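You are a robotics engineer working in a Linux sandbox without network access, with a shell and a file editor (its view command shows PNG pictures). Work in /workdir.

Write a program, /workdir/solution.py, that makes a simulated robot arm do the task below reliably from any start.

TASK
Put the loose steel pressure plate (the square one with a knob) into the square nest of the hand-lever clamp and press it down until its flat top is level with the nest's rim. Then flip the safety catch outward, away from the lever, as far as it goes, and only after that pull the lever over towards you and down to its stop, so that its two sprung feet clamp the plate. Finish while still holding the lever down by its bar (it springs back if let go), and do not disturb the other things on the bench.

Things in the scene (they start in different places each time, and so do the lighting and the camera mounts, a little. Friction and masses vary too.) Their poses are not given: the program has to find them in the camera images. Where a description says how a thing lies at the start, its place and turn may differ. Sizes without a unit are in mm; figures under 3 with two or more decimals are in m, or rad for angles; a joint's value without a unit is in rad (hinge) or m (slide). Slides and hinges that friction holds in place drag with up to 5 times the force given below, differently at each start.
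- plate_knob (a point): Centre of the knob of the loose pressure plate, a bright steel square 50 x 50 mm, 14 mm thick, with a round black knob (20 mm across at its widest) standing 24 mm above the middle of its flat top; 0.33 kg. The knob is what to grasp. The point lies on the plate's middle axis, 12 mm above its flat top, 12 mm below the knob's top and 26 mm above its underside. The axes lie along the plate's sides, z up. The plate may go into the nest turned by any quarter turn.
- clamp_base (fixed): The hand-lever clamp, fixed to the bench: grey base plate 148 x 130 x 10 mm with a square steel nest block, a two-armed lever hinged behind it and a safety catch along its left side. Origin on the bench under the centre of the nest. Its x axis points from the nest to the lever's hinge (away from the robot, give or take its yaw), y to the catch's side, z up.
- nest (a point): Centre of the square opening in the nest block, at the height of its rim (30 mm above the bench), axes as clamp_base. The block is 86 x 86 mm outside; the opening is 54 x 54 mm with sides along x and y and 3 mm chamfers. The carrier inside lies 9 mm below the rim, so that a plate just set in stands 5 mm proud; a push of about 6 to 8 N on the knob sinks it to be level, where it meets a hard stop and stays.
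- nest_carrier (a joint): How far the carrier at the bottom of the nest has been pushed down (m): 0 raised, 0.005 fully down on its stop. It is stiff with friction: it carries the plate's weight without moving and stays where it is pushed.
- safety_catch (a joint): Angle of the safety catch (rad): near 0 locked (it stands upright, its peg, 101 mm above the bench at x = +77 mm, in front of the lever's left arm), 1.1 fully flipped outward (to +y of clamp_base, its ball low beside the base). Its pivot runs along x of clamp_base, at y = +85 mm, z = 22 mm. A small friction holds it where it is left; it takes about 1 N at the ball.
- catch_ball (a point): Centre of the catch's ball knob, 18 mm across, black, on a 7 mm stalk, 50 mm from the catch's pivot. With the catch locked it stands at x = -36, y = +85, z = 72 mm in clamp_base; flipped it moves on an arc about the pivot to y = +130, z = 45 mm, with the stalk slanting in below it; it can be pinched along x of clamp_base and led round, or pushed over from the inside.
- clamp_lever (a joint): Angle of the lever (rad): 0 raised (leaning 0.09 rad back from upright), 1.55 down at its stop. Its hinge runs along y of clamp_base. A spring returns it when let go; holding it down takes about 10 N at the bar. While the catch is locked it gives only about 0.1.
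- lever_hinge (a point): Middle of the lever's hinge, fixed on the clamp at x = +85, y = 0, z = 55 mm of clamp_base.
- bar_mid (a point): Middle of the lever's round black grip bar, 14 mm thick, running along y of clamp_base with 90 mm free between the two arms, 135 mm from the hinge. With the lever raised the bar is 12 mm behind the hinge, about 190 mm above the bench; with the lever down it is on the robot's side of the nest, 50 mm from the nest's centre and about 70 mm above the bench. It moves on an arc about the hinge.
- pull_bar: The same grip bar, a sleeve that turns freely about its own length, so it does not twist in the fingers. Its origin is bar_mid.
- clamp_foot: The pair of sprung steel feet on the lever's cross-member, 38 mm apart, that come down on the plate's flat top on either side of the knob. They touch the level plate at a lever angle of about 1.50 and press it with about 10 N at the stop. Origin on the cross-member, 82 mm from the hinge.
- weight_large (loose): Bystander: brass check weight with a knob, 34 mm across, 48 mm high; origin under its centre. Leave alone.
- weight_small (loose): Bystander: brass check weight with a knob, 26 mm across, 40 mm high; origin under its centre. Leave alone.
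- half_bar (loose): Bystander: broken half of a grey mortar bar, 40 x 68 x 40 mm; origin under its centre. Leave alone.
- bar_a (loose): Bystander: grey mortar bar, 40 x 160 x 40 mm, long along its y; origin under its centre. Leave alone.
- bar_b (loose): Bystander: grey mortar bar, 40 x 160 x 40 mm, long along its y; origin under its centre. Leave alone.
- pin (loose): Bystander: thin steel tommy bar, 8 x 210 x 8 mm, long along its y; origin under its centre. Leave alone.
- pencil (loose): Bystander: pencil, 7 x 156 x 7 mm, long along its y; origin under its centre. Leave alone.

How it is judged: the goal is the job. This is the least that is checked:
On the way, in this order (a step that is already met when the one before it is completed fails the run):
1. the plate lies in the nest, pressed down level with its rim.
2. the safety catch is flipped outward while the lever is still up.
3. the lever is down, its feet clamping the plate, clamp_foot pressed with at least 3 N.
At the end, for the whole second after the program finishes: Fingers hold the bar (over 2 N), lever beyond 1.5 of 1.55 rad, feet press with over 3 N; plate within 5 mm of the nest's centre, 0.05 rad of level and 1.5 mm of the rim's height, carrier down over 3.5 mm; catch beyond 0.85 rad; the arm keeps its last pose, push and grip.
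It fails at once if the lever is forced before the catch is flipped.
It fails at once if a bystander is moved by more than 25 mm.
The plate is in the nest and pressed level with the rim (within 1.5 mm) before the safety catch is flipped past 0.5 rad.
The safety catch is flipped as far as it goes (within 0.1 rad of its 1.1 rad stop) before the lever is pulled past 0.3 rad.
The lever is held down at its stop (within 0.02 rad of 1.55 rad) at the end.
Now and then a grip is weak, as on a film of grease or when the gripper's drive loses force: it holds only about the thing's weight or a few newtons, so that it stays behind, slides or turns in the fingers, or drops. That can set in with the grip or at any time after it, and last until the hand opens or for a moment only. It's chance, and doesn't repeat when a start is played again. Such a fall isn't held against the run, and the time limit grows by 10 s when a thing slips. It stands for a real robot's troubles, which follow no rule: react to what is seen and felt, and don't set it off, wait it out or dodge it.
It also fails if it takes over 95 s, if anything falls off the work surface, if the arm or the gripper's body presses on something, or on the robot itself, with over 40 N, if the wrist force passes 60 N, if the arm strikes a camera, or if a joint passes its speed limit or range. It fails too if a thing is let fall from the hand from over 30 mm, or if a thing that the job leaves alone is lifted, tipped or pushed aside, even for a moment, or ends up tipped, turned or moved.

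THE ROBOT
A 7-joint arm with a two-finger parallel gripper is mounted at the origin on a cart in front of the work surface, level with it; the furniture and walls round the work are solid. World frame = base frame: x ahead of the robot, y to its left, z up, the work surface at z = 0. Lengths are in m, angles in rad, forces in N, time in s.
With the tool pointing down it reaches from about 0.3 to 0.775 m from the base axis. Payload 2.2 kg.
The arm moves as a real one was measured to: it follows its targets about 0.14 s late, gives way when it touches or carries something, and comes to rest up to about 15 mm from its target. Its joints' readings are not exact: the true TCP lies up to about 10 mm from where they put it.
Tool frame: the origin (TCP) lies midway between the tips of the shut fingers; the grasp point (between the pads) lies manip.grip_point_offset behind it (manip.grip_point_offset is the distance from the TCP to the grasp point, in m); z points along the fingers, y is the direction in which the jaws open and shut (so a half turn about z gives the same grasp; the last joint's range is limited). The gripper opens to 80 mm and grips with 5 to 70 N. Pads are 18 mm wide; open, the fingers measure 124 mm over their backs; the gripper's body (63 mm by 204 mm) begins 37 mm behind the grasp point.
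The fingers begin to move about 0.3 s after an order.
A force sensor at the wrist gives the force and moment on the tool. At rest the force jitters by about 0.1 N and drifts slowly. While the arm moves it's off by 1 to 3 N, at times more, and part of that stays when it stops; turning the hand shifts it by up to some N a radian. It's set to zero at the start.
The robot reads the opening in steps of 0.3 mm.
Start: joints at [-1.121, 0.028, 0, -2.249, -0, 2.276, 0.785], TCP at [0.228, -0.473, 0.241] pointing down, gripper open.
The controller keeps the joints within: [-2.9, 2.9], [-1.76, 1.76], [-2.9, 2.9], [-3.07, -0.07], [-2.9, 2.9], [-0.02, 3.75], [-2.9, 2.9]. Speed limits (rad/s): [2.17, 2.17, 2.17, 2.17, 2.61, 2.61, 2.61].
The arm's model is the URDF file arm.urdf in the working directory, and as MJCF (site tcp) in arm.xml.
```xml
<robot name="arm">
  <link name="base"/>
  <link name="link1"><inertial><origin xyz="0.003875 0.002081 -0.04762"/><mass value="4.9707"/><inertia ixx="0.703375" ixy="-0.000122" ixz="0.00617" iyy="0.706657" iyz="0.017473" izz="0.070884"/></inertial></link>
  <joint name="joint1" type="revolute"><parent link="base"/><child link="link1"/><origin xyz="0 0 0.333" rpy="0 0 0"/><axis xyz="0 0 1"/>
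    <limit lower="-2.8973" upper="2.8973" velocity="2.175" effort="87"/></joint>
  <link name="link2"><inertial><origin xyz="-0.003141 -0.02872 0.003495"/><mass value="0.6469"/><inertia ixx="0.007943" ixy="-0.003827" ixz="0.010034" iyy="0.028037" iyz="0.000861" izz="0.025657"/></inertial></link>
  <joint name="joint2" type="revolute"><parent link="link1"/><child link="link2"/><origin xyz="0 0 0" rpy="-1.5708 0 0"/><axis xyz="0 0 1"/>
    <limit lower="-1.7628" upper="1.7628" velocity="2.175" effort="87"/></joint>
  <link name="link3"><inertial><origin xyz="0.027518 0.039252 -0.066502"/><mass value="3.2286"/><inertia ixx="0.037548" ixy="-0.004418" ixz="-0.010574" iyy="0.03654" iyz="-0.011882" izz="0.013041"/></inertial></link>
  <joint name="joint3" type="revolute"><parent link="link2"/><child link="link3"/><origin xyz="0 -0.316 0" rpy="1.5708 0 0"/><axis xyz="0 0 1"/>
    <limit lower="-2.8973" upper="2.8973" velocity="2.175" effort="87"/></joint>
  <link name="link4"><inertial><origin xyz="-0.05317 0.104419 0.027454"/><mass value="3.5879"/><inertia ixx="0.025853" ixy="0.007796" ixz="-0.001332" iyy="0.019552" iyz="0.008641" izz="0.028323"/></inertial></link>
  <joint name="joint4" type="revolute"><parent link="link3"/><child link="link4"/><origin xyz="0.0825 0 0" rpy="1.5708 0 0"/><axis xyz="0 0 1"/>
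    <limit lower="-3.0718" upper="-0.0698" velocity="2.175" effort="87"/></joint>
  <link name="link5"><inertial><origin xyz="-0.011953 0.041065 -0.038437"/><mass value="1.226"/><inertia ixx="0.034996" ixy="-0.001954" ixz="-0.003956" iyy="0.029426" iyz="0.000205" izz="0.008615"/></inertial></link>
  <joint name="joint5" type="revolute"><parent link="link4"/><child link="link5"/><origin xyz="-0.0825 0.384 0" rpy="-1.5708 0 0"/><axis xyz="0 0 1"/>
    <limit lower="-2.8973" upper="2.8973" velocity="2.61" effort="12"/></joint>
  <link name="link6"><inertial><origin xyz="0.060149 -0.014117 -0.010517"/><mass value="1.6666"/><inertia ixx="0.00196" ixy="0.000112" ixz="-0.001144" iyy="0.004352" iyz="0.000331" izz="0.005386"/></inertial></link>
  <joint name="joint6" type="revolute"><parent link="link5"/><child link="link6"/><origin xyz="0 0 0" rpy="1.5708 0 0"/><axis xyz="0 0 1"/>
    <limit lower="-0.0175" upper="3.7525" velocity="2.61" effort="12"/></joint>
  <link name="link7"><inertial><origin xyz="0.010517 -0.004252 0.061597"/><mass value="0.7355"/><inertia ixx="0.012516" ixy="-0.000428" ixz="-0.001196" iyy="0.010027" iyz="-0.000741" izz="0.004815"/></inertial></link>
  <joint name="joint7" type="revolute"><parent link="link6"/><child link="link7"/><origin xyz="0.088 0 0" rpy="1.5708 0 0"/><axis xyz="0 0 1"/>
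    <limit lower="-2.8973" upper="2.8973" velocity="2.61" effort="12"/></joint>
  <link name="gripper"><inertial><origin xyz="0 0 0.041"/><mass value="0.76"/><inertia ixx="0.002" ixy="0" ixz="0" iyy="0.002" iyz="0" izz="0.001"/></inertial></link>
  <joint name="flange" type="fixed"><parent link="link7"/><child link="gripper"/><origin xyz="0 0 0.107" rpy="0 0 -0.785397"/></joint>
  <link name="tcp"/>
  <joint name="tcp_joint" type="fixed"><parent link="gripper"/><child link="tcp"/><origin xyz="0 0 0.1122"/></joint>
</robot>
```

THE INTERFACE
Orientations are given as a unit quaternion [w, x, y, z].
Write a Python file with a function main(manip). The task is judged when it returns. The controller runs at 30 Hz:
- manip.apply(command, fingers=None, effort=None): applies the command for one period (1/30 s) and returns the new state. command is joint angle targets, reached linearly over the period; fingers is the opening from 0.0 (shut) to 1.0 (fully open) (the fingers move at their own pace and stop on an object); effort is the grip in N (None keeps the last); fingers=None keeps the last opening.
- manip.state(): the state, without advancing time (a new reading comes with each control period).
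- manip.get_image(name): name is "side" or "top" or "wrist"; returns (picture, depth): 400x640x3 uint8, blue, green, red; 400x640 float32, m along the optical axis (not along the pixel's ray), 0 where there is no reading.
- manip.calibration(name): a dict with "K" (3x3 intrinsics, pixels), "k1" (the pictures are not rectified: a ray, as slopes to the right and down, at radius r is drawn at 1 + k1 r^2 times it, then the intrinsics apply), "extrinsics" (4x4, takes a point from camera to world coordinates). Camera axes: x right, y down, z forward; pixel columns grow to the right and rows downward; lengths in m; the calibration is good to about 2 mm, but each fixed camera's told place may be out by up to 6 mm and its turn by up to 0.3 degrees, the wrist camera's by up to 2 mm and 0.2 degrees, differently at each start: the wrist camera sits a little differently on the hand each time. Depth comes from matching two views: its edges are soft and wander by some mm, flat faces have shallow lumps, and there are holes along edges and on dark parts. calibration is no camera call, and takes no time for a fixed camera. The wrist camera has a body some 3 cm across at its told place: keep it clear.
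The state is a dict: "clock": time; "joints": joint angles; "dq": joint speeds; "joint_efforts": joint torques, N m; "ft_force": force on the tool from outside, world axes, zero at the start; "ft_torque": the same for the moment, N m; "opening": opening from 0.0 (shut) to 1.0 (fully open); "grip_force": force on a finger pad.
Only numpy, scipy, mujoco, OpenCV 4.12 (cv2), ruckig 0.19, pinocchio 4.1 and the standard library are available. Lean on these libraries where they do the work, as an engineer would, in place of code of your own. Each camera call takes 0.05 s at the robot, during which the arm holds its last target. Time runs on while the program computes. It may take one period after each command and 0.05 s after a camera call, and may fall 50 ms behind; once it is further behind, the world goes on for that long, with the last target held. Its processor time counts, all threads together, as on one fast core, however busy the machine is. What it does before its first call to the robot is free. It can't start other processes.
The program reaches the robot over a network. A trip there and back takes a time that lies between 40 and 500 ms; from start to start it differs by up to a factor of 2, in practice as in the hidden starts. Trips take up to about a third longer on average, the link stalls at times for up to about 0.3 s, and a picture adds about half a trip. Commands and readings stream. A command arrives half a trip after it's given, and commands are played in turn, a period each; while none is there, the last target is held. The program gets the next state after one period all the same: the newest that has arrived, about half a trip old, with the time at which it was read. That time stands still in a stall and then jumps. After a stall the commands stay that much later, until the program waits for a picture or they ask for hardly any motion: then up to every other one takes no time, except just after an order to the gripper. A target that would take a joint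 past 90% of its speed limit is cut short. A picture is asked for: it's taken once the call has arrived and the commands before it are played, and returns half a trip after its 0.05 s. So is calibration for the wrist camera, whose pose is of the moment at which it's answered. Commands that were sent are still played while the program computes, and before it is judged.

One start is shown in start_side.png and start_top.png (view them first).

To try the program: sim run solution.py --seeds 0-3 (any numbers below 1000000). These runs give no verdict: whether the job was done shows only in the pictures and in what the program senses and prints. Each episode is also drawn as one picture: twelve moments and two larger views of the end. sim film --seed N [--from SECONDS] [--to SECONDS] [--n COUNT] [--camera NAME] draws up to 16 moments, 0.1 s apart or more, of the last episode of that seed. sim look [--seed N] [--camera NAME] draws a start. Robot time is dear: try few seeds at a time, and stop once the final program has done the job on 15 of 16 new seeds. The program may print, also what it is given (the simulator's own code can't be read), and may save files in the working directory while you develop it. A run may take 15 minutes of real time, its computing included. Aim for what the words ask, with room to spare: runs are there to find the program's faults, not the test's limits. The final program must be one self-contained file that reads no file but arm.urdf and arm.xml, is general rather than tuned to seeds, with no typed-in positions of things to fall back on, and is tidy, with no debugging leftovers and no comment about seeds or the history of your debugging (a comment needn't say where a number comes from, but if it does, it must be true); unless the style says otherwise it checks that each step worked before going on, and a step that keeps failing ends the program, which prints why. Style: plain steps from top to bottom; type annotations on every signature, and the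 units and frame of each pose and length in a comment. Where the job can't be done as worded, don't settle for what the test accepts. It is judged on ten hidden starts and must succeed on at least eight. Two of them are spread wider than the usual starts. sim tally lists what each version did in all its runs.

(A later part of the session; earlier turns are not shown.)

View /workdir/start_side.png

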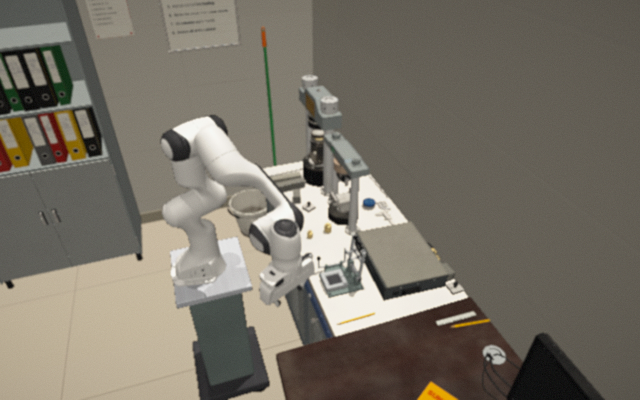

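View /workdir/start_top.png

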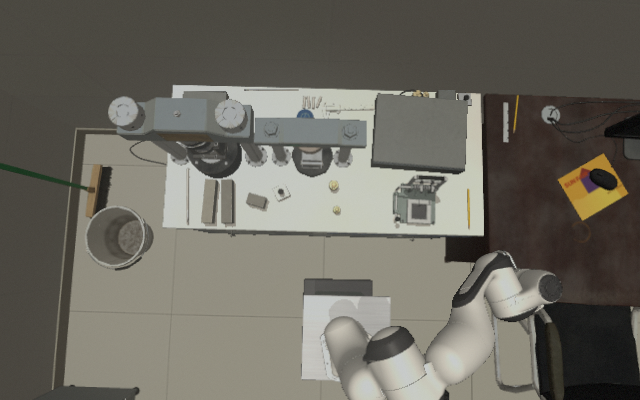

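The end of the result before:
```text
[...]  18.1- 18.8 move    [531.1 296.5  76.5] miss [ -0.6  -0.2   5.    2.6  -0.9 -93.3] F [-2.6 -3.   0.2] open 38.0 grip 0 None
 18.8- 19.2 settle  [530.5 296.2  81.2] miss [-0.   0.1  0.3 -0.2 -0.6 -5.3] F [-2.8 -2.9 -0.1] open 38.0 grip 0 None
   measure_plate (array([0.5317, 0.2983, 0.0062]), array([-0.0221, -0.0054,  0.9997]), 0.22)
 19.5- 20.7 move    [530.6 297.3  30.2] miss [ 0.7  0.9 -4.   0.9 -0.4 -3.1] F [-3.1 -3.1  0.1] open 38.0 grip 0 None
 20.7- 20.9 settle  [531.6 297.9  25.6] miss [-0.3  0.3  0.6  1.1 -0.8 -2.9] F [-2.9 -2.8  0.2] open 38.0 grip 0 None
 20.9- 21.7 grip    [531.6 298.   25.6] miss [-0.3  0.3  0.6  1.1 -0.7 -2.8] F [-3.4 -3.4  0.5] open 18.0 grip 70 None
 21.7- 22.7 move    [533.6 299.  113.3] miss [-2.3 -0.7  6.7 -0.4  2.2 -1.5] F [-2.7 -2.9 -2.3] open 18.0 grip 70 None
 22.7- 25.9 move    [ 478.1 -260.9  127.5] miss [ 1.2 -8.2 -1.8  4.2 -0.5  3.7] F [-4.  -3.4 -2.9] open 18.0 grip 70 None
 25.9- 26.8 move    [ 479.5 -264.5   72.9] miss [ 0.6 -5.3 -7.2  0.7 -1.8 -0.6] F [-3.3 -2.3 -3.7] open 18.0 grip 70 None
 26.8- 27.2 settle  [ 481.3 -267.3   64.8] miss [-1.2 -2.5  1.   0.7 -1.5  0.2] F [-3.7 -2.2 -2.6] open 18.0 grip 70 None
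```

```bash
cd /workdir; python - <<'E'
import ast,re
s=open('solution.py').read();t=ast.parse(s)
for n in ast.walk(t):
    if isinstance(n,ast.FunctionDef) and (n.returns is None or any(a.annotation is None and a.arg!='self' for a in n.args.args)):print('unannotated',n.name)
names=[n.name for n in ast.walk(t) if isinstance(n,ast.FunctionDef)]+re.findall(r'^([A-Z_]+)\b',s,re.M)
print('unused',[n for n in names if len(re.findall(r'\b'+n+r'\b',s))<2],len(s.splitlines()),max(map(len,s.splitlines())))
E
sim run solution.py --seeds 338,353,357,354,358,304,364,373 | sed 's/(forces.*limit)//' | grep -v drawn
```

```text
unused ['main'] 902 109
seed 338: ran (44.25 s, 0.08 s of it while the program computed)
  peaks : {'wrist_N': 20.93, 'joint_speed': 0.51}
  printed:
     21.4 s: the plate is level with the rim to 0.1 mm
     31.0 s: the catch is at 1.10 rad
     42.9 s: the lever is at 1.58 rad, held down with 19 N
seed 353: ran (47.4 s, 0.07 s of it while the program computed)
  peaks : {'wrist_N': 20.67, 'joint_speed': 0.54}
  printed:
     24.3 s: the plate is level with the rim to -0.0 mm
     35.7 s: the catch is at 1.11 rad
     46.0 s: the lever is at 1.58 rad, held down with 19 N
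seed 357: ran (47.66 s, 0.08 s of it while the program computed)
  peaks : {'wrist_N': 22.69, 'joint_speed': 0.53}
  printed:
     24.8 s: the plate is level with the rim to -0.0 mm
     35.9 s: the catch is at 1.10 rad
     46.3 s: the lever is at 1.57 rad, held down with 22 N
seed 354: ran (47.95 s, 0.08 s of it while the program computed)
  peaks : {'wrist_N': 19.81, 'joint_speed': 0.52}
  printed:
     25.6 s: the plate is level with the rim to 0.2 mm
     36.3 s: the catch is at 1.13 rad
     46.6 s: the lever is at 1.58 rad, held down with 19 N
seed 358: ran (57.73 s, 0.09 s of it while the program computed)
  peaks : {'wrist_N': 20.28, 'joint_speed': 0.52}
  printed:
     15.6 s: seat plate: it slipped out of the fingers
     34.4 s: the plate is level with the rim to 0.1 mm
     46.2 s: the catch is at 1.09 rad
     56.4 s: the lever is at 1.57 rad, held down with 19 N
seed 304: ran (43.76 s, 0.09 s of it while the program computed)
  peaks : {'wrist_N': 21.22, 'joint_speed': 0.52}
  printed:
     21.4 s: the plate is level with the rim to 0.1 mm
     31.5 s: the catch is at 1.12 rad
     42.4 s: the lever is at 1.58 rad, held down with 19 N
seed 364: ran (45.63 s, 0.09 s of it while the program computed)
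  peaks : {'wrist_N': 22.0, 'joint_speed': 0.52}
  printed:
     24.1 s: the plate is level with the rim to 0.3 mm
     34.2 s: the catch is at 1.11 rad
     44.3 s: the lever is at 1.57 rad, held down with 22 N
seed 373: ran (70.13 s, 0.08 s of it while the program computed)
  peaks : {'wrist_N': 20.28, 'joint_speed': 0.52}
  printed:
      7.5 s: moving the plate into the open, to make room for the hand
     22.4 s: seat plate: it slipped out of the fingers
     29.9 s: seat plate: it slipped out of the fingers
     48.6 s: the plate is level with the rim to -0.0 mm
     58.9 s: the catch is at 1.10 rad
     68.8 s: the lever is at 1.58 rad, held down with 20 N
8 run
```

```bash
cd /workdir; sim run solution.py --seeds 310,378,320-325 | sed 's/(forces.*limit)//' | grep -v drawn
sim film --seed 373 --from 18.5 --to 29 --n 16 --camera wrist; cp $(ls -t pics/part* | head -1) c.png
python - <<'E'
import cv2,glob,numpy as np
T=[]
for s in (338,353,357,354,358,304,364,373,310,378,*range(320,326)):
    f=cv2.imread(glob.glob(f'pics/film_*_{s}.png')[0]);w=f[675:,:600];e=cv2.resize(f[675:,600:],(533,400));a=cv2.imread(f'd/start_{s}.png')[:,53:586]
    c=lambda x:cv2.resize(x[140:260,100:450],None,fx=2,fy=2,interpolation=cv2.INTER_CUBIC)
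    T.append(np.hstack([c(a),c(e),cv2.resize(w,(320,240))]))
cv2.imwrite('a.png',np.vstack(T[:8]));cv2.imwrite('b.png',np.vstack(T[8:]))
E
```

View /workdir/a.png

View /workdir/b.png

View /workdir/c.png

```text
seed 310: ran (44.15 s, 0.1 s of it while the program computed)
  peaks : {'wrist_N': 20.04, 'joint_speed': 0.52}
  printed:
     21.5 s: the plate is level with the rim to 0.1 mm
     32.6 s: the catch is at 1.10 rad
     42.8 s: the lever is at 1.57 rad, held down with 20 N
seed 378: ran (45.69 s, 0.08 s of it while the program computed)
  peaks : {'wrist_N': 19.48, 'joint_speed': 0.52}
  printed:
     24.8 s: the plate is level with the rim to 0.0 mm
     33.9 s: the catch is at 1.10 rad
     44.3 s: the lever is at 1.58 rad, held down with 20 N
seed 320: ran (53.4 s, 0.09 s of it while the program computed)
  peaks : {'wrist_N': 22.02, 'joint_speed': 0.5}
  printed:
      7.0 s: moving the plate into the open, to make room for the hand
     31.4 s: the plate is level with the rim to 0.2 mm
     41.6 s: the catch is at 1.11 rad
     52.0 s: the lever is at 1.57 rad, held down with 20 N
seed 321: ran (45.43 s, 0.06 s of it while the program computed)
  peaks : {'wrist_N': 22.72, 'joint_speed': 0.52}
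  printed:
     23.1 s: the plate is level with the rim to 0.1 mm
     33.9 s: the catch is at 1.10 rad
     44.1 s: the lever is at 1.57 rad, held down with 23 N
seed 322: ran (46.62 s, 0.11 s of it while the program computed)
  peaks : {'wrist_N': 21.08, 'joint_speed': 0.52}
  printed:
     23.6 s: the plate is level with the rim to 0.1 mm
     34.2 s: the catch is at 1.10 rad
     45.2 s: the lever is at 1.57 rad, held down with 20 N
seed 323: ran (48.13 s, 0.08 s of it while the program computed)
  peaks : {'wrist_N': 20.45, 'joint_speed': 0.51}
  printed:
     24.7 s: the plate is level with the rim to 0.2 mm
     36.3 s: the catch is at 1.11 rad
     46.8 s: the lever is at 1.57 rad, held down with 20 N
seed 324: ran (44.91 s, 0.08 s of it while the program computed)
  peaks : {'wrist_N': 21.12, 'joint_speed': 0.52}
  printed:
     23.2 s: the plate is level with the rim to 0.3 mm
     32.7 s: the catch is at 1.10 rad
     43.5 s: the lever is at 1.57 rad, held down with 20 N
seed 325: ran (47.69 s, 0.1 s of it while the program computed)
  peaks : {'wrist_N': 20.58, 'joint_speed': 0.51}
  printed:
     25.3 s: the plate is level with the rim to 0.2 mm
     36.2 s: the catch is at 1.10 rad
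     46.3 s: the lever is at 1.58 rad, held down with 20 N
8 run
picture: /workdir/pics/part_3_373.png
```

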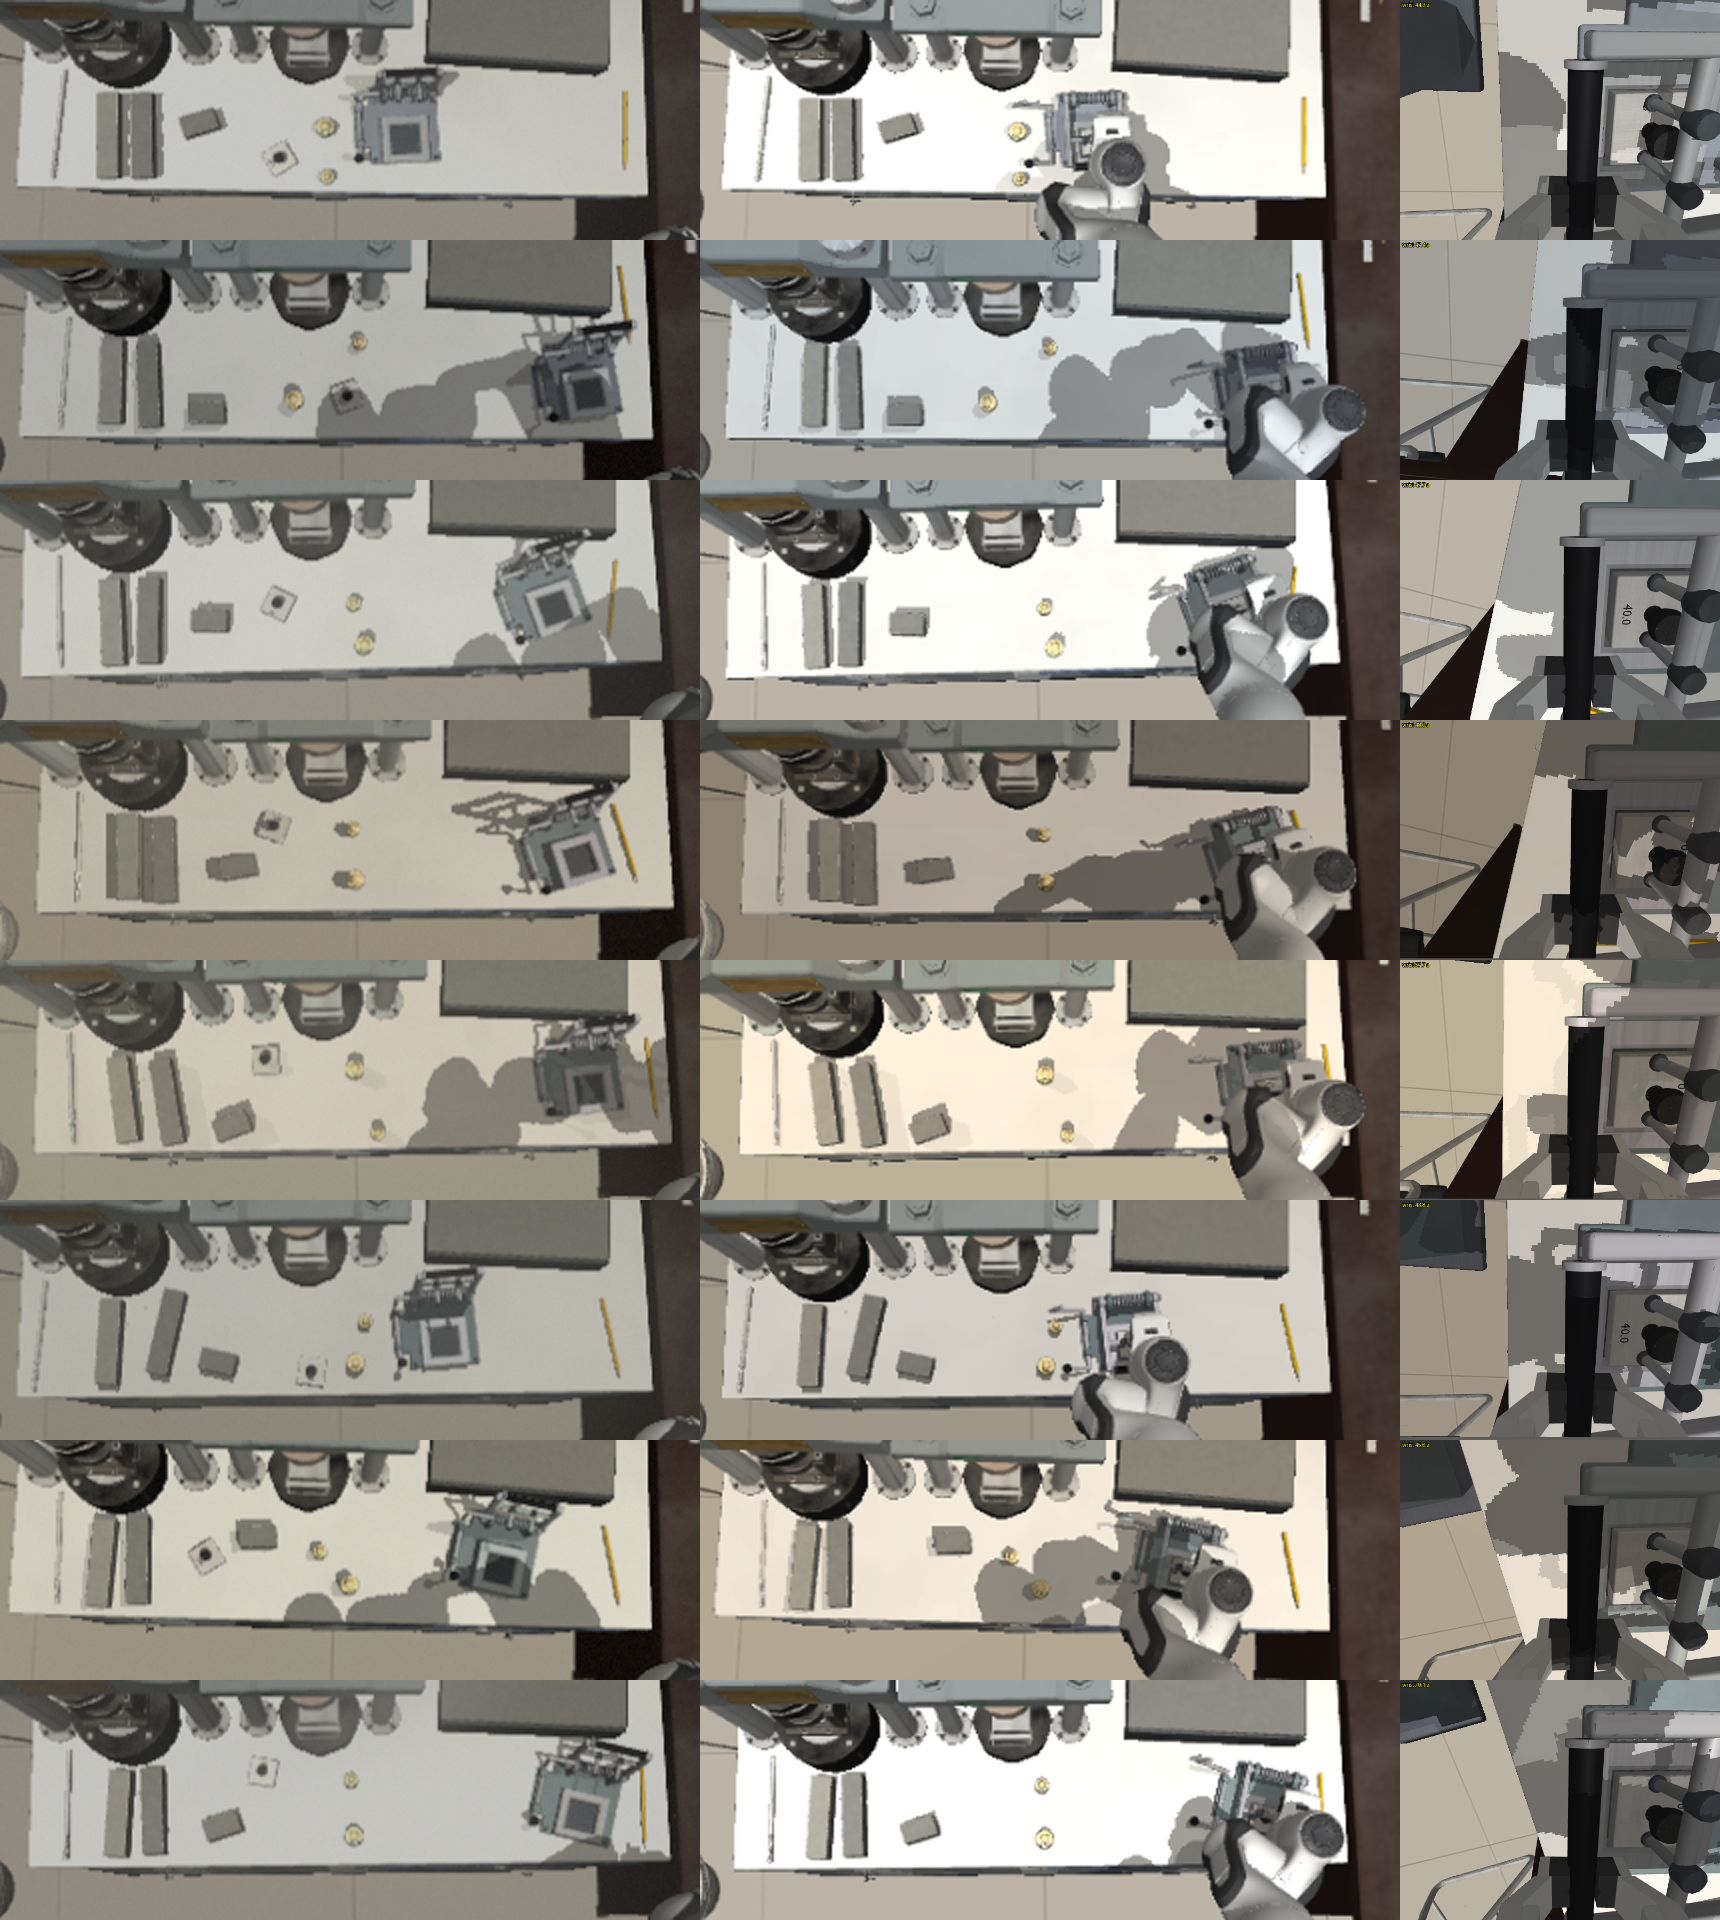

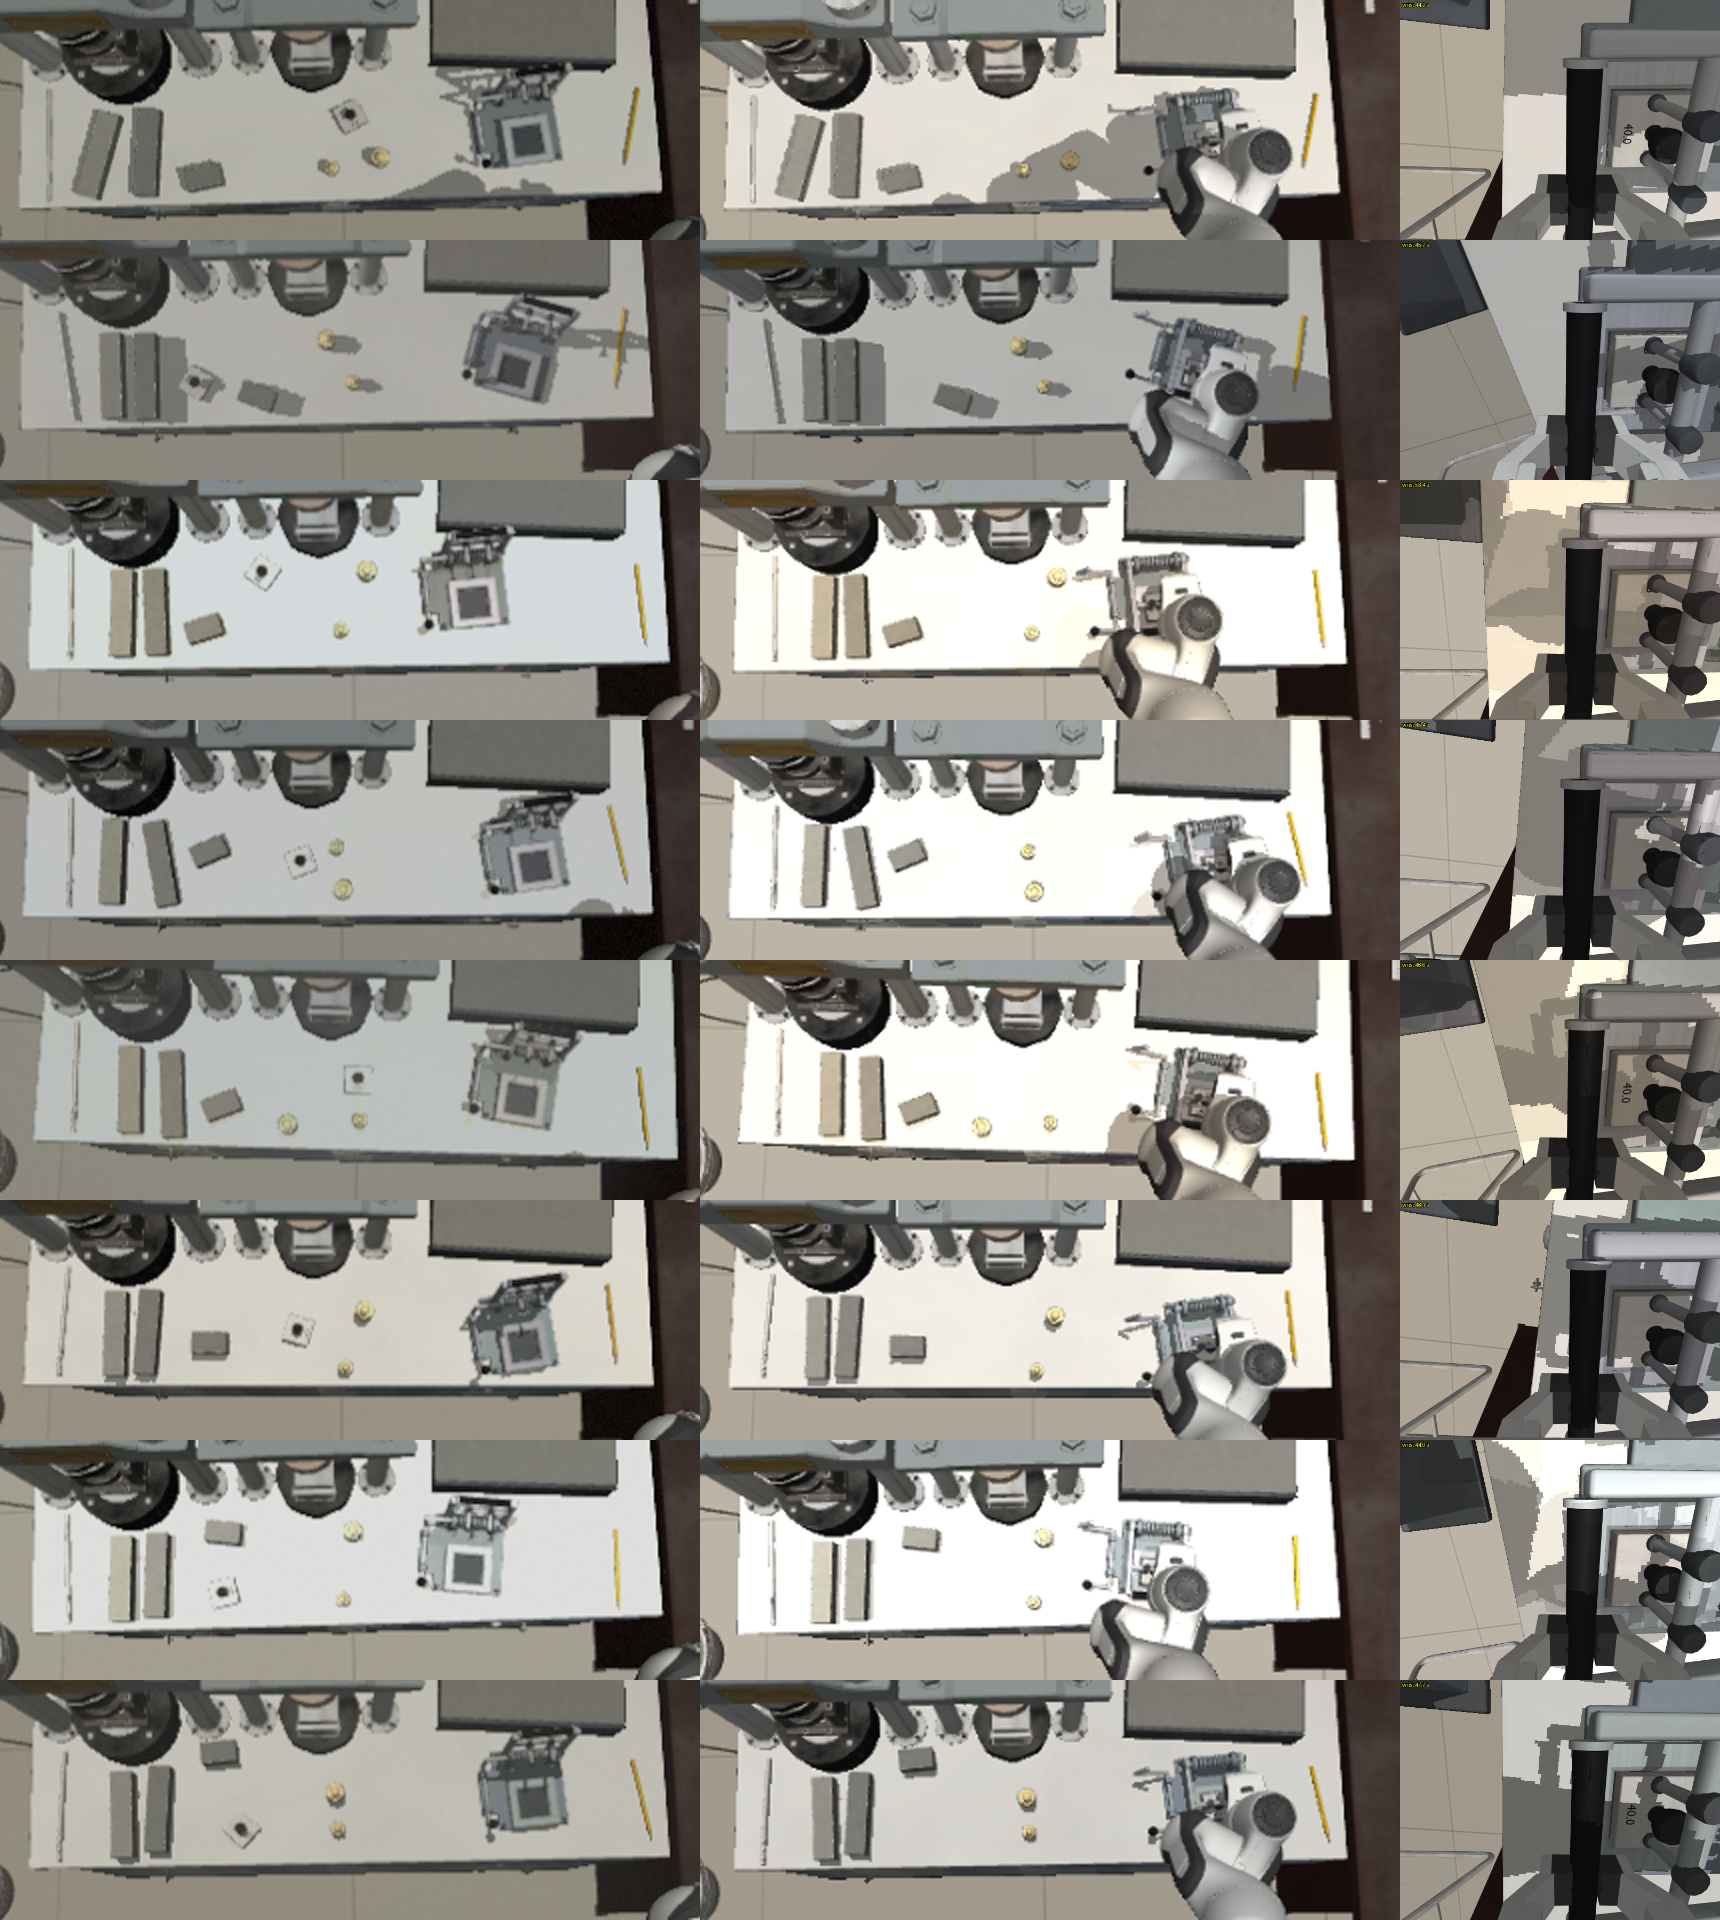

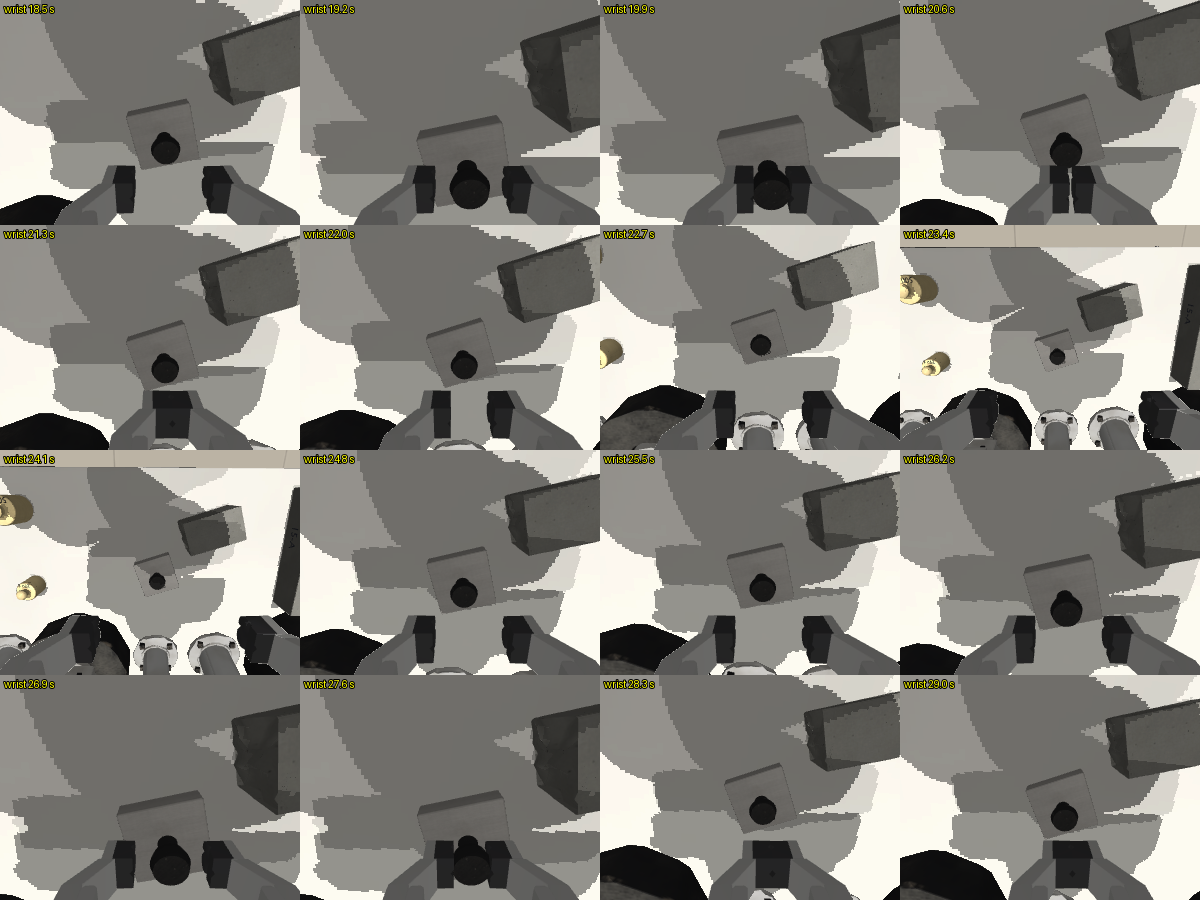

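```bash
cd /workdir; for a in "338 23.5 31" "304 23.5 31.5" "358 11.5 15"; do set -- $a; sim film --seed $1 --from $2 --to $3 --n 8 --camera wrist | awk '{print $2}' | xargs -I{} cp {} d/f$1.png; done
python -c "
import cv2,numpy as np
cv2.imwrite('pics/last.png',np.vstack([cv2.imread(f'd/f{s}.png') for s in(338,304,358)]))"
mkdir -p dev; for f in *.py; do [ $f = solution.py ] || mv $f dev/; done; mv d go out.txt a.png b.png c.png dev/; rm -rf __pycache__; sim tally solution.py | tail; ls
```

View /workdir/pics/last.png

```text
version 3, t.py: 1 runs, on seeds 0; peak wrist force 20 N, highest fall 0 mm, largest shift of a thing to be left alone 0 mm
version 4, t.py: 2 runs, on seeds 1-2; peak wrist force 21 N, highest fall 0 mm, largest shift of a thing to be left alone 0 mm
version 5, t.py: 4 runs, on seeds 2-5; peak wrist force 23 N, highest fall 0 mm, largest shift of a thing to be left alone 0 mm
version 6, t.py: 4 runs, on seeds 0-3; peak wrist force 63 N, highest fall 80 mm, largest shift of a thing to be left alone 0 mm
version 7, t.py: 2 runs, on seeds 0,3; peak wrist force 24 N, highest fall 45 mm, largest shift of a thing to be left alone 0 mm
version 8, t.py: 1 runs, on seeds 5; peak wrist force 42 N, highest fall 0 mm, largest shift of a thing to be left alone 6 mm
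version 9, solution.py: 16 runs, on seeds 100-115; peak wrist force 23 N, highest fall 0 mm, largest shift of a thing to be left alone 0 mm
version 10, t.py: 4 runs, on seeds 329,335,342,375; peak wrist force 21 N, highest fall 0 mm, largest shift of a thing to be left alone 0 mm
version 11, t.py: 3 runs, on seeds 342,372,375; peak wrist force 21 N, highest fall 0 mm, largest shift of a thing to be left alone 0 mm
version 12, solution.py as it stands: 16 runs, on seeds 304,310,320-325,338,353-354,357-358,364,373,378; peak wrist force 23 N, highest fall 0 mm, largest shift of a thing to be left alone 0 mm
arm.urdf
arm.xml
dev
pics
solution.py
start_side.png
start_top.png
```

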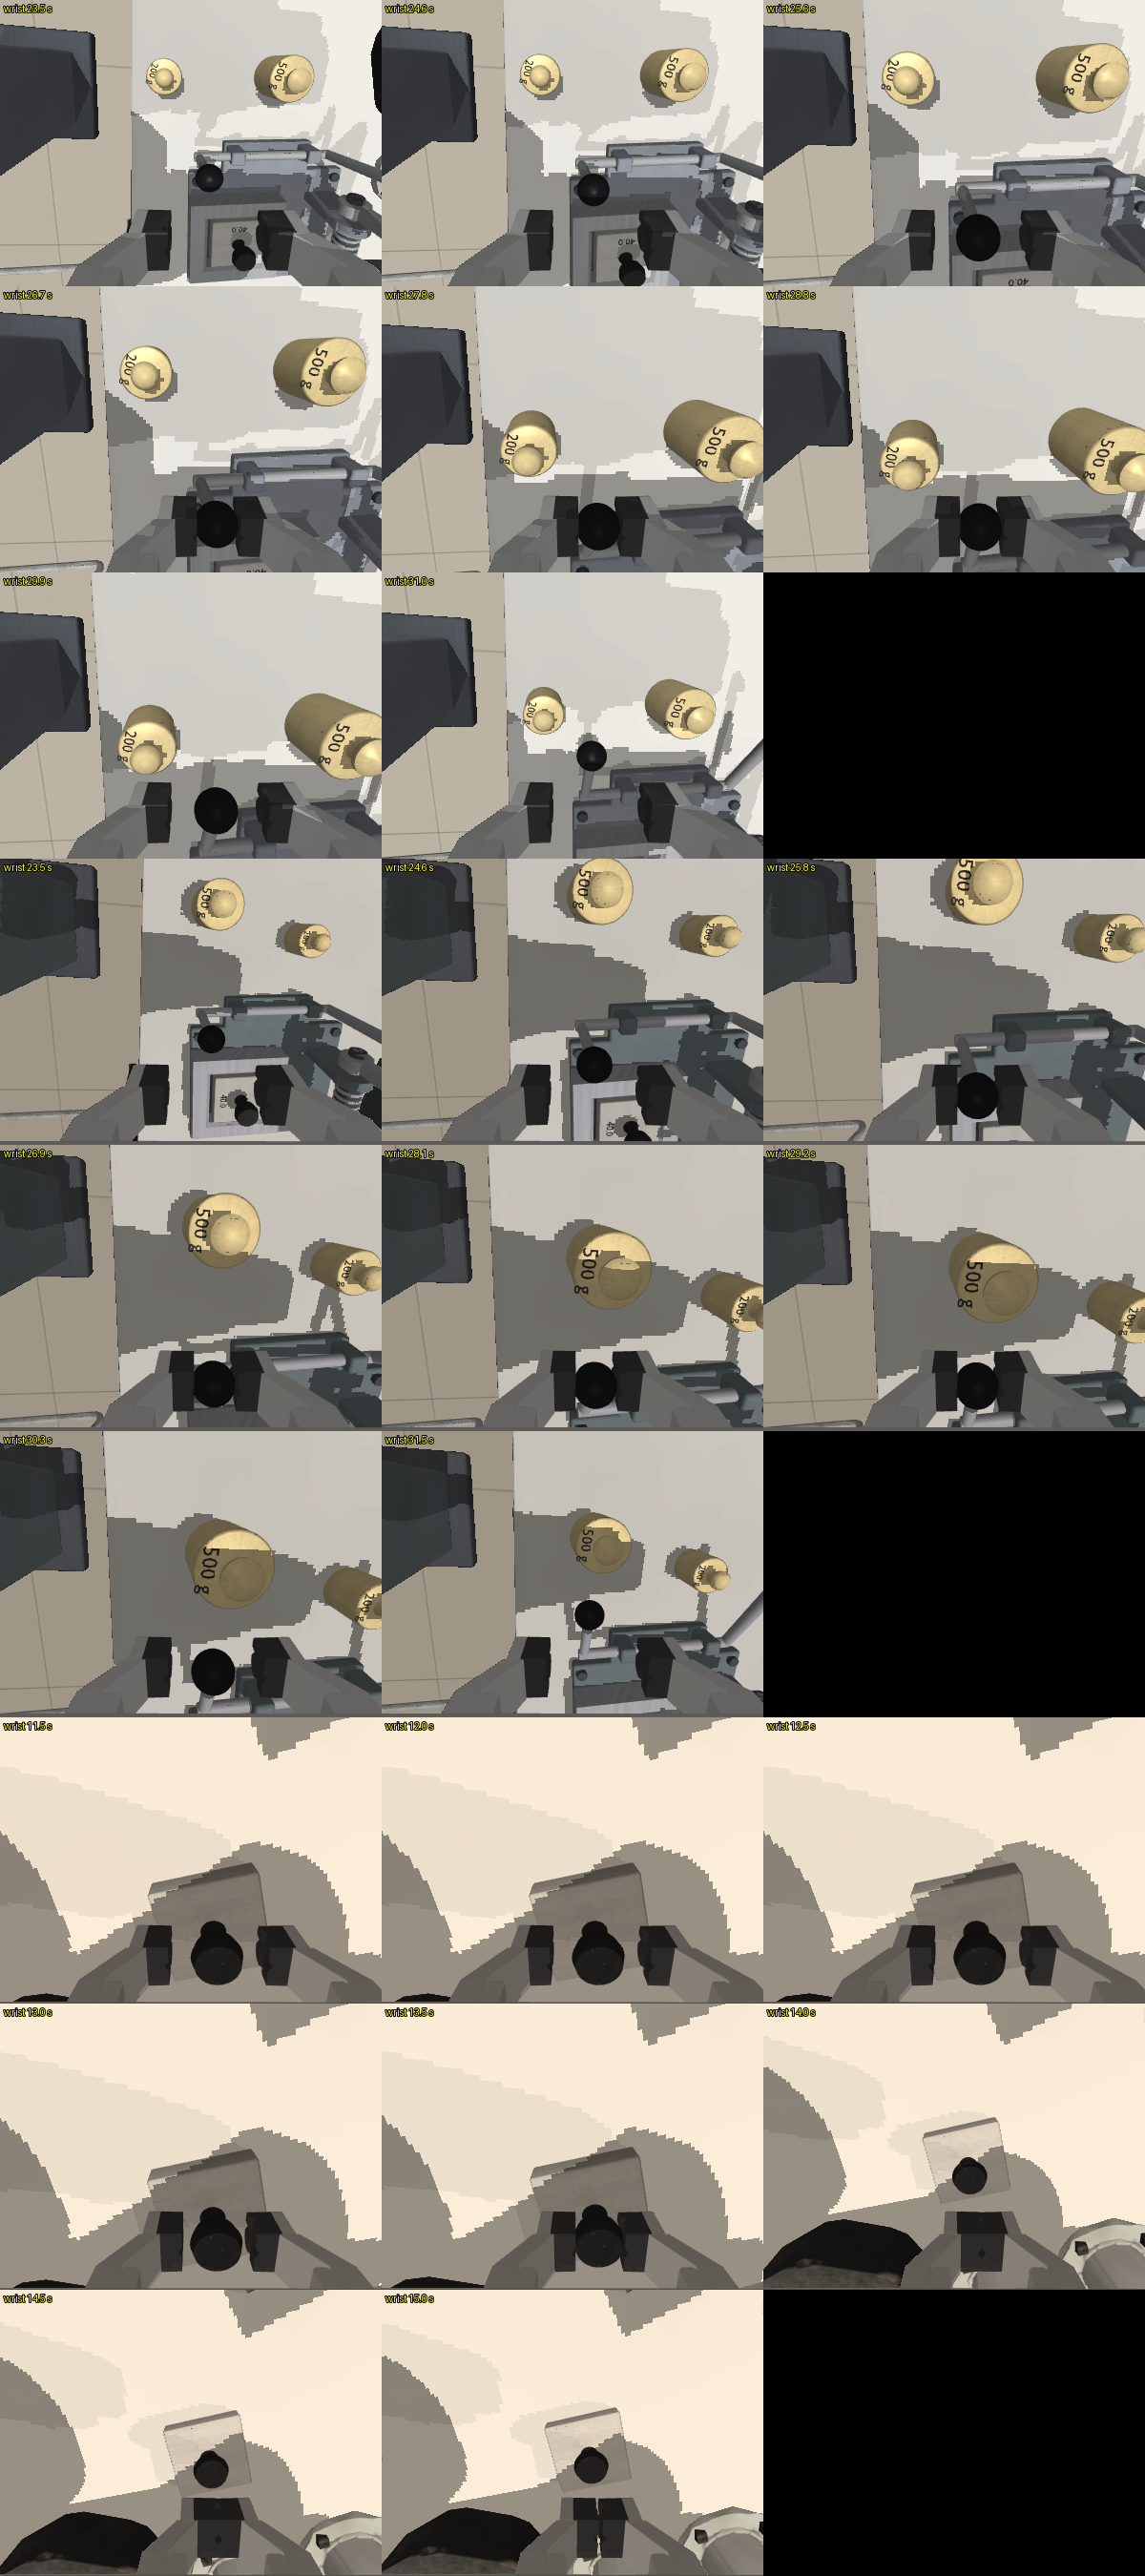

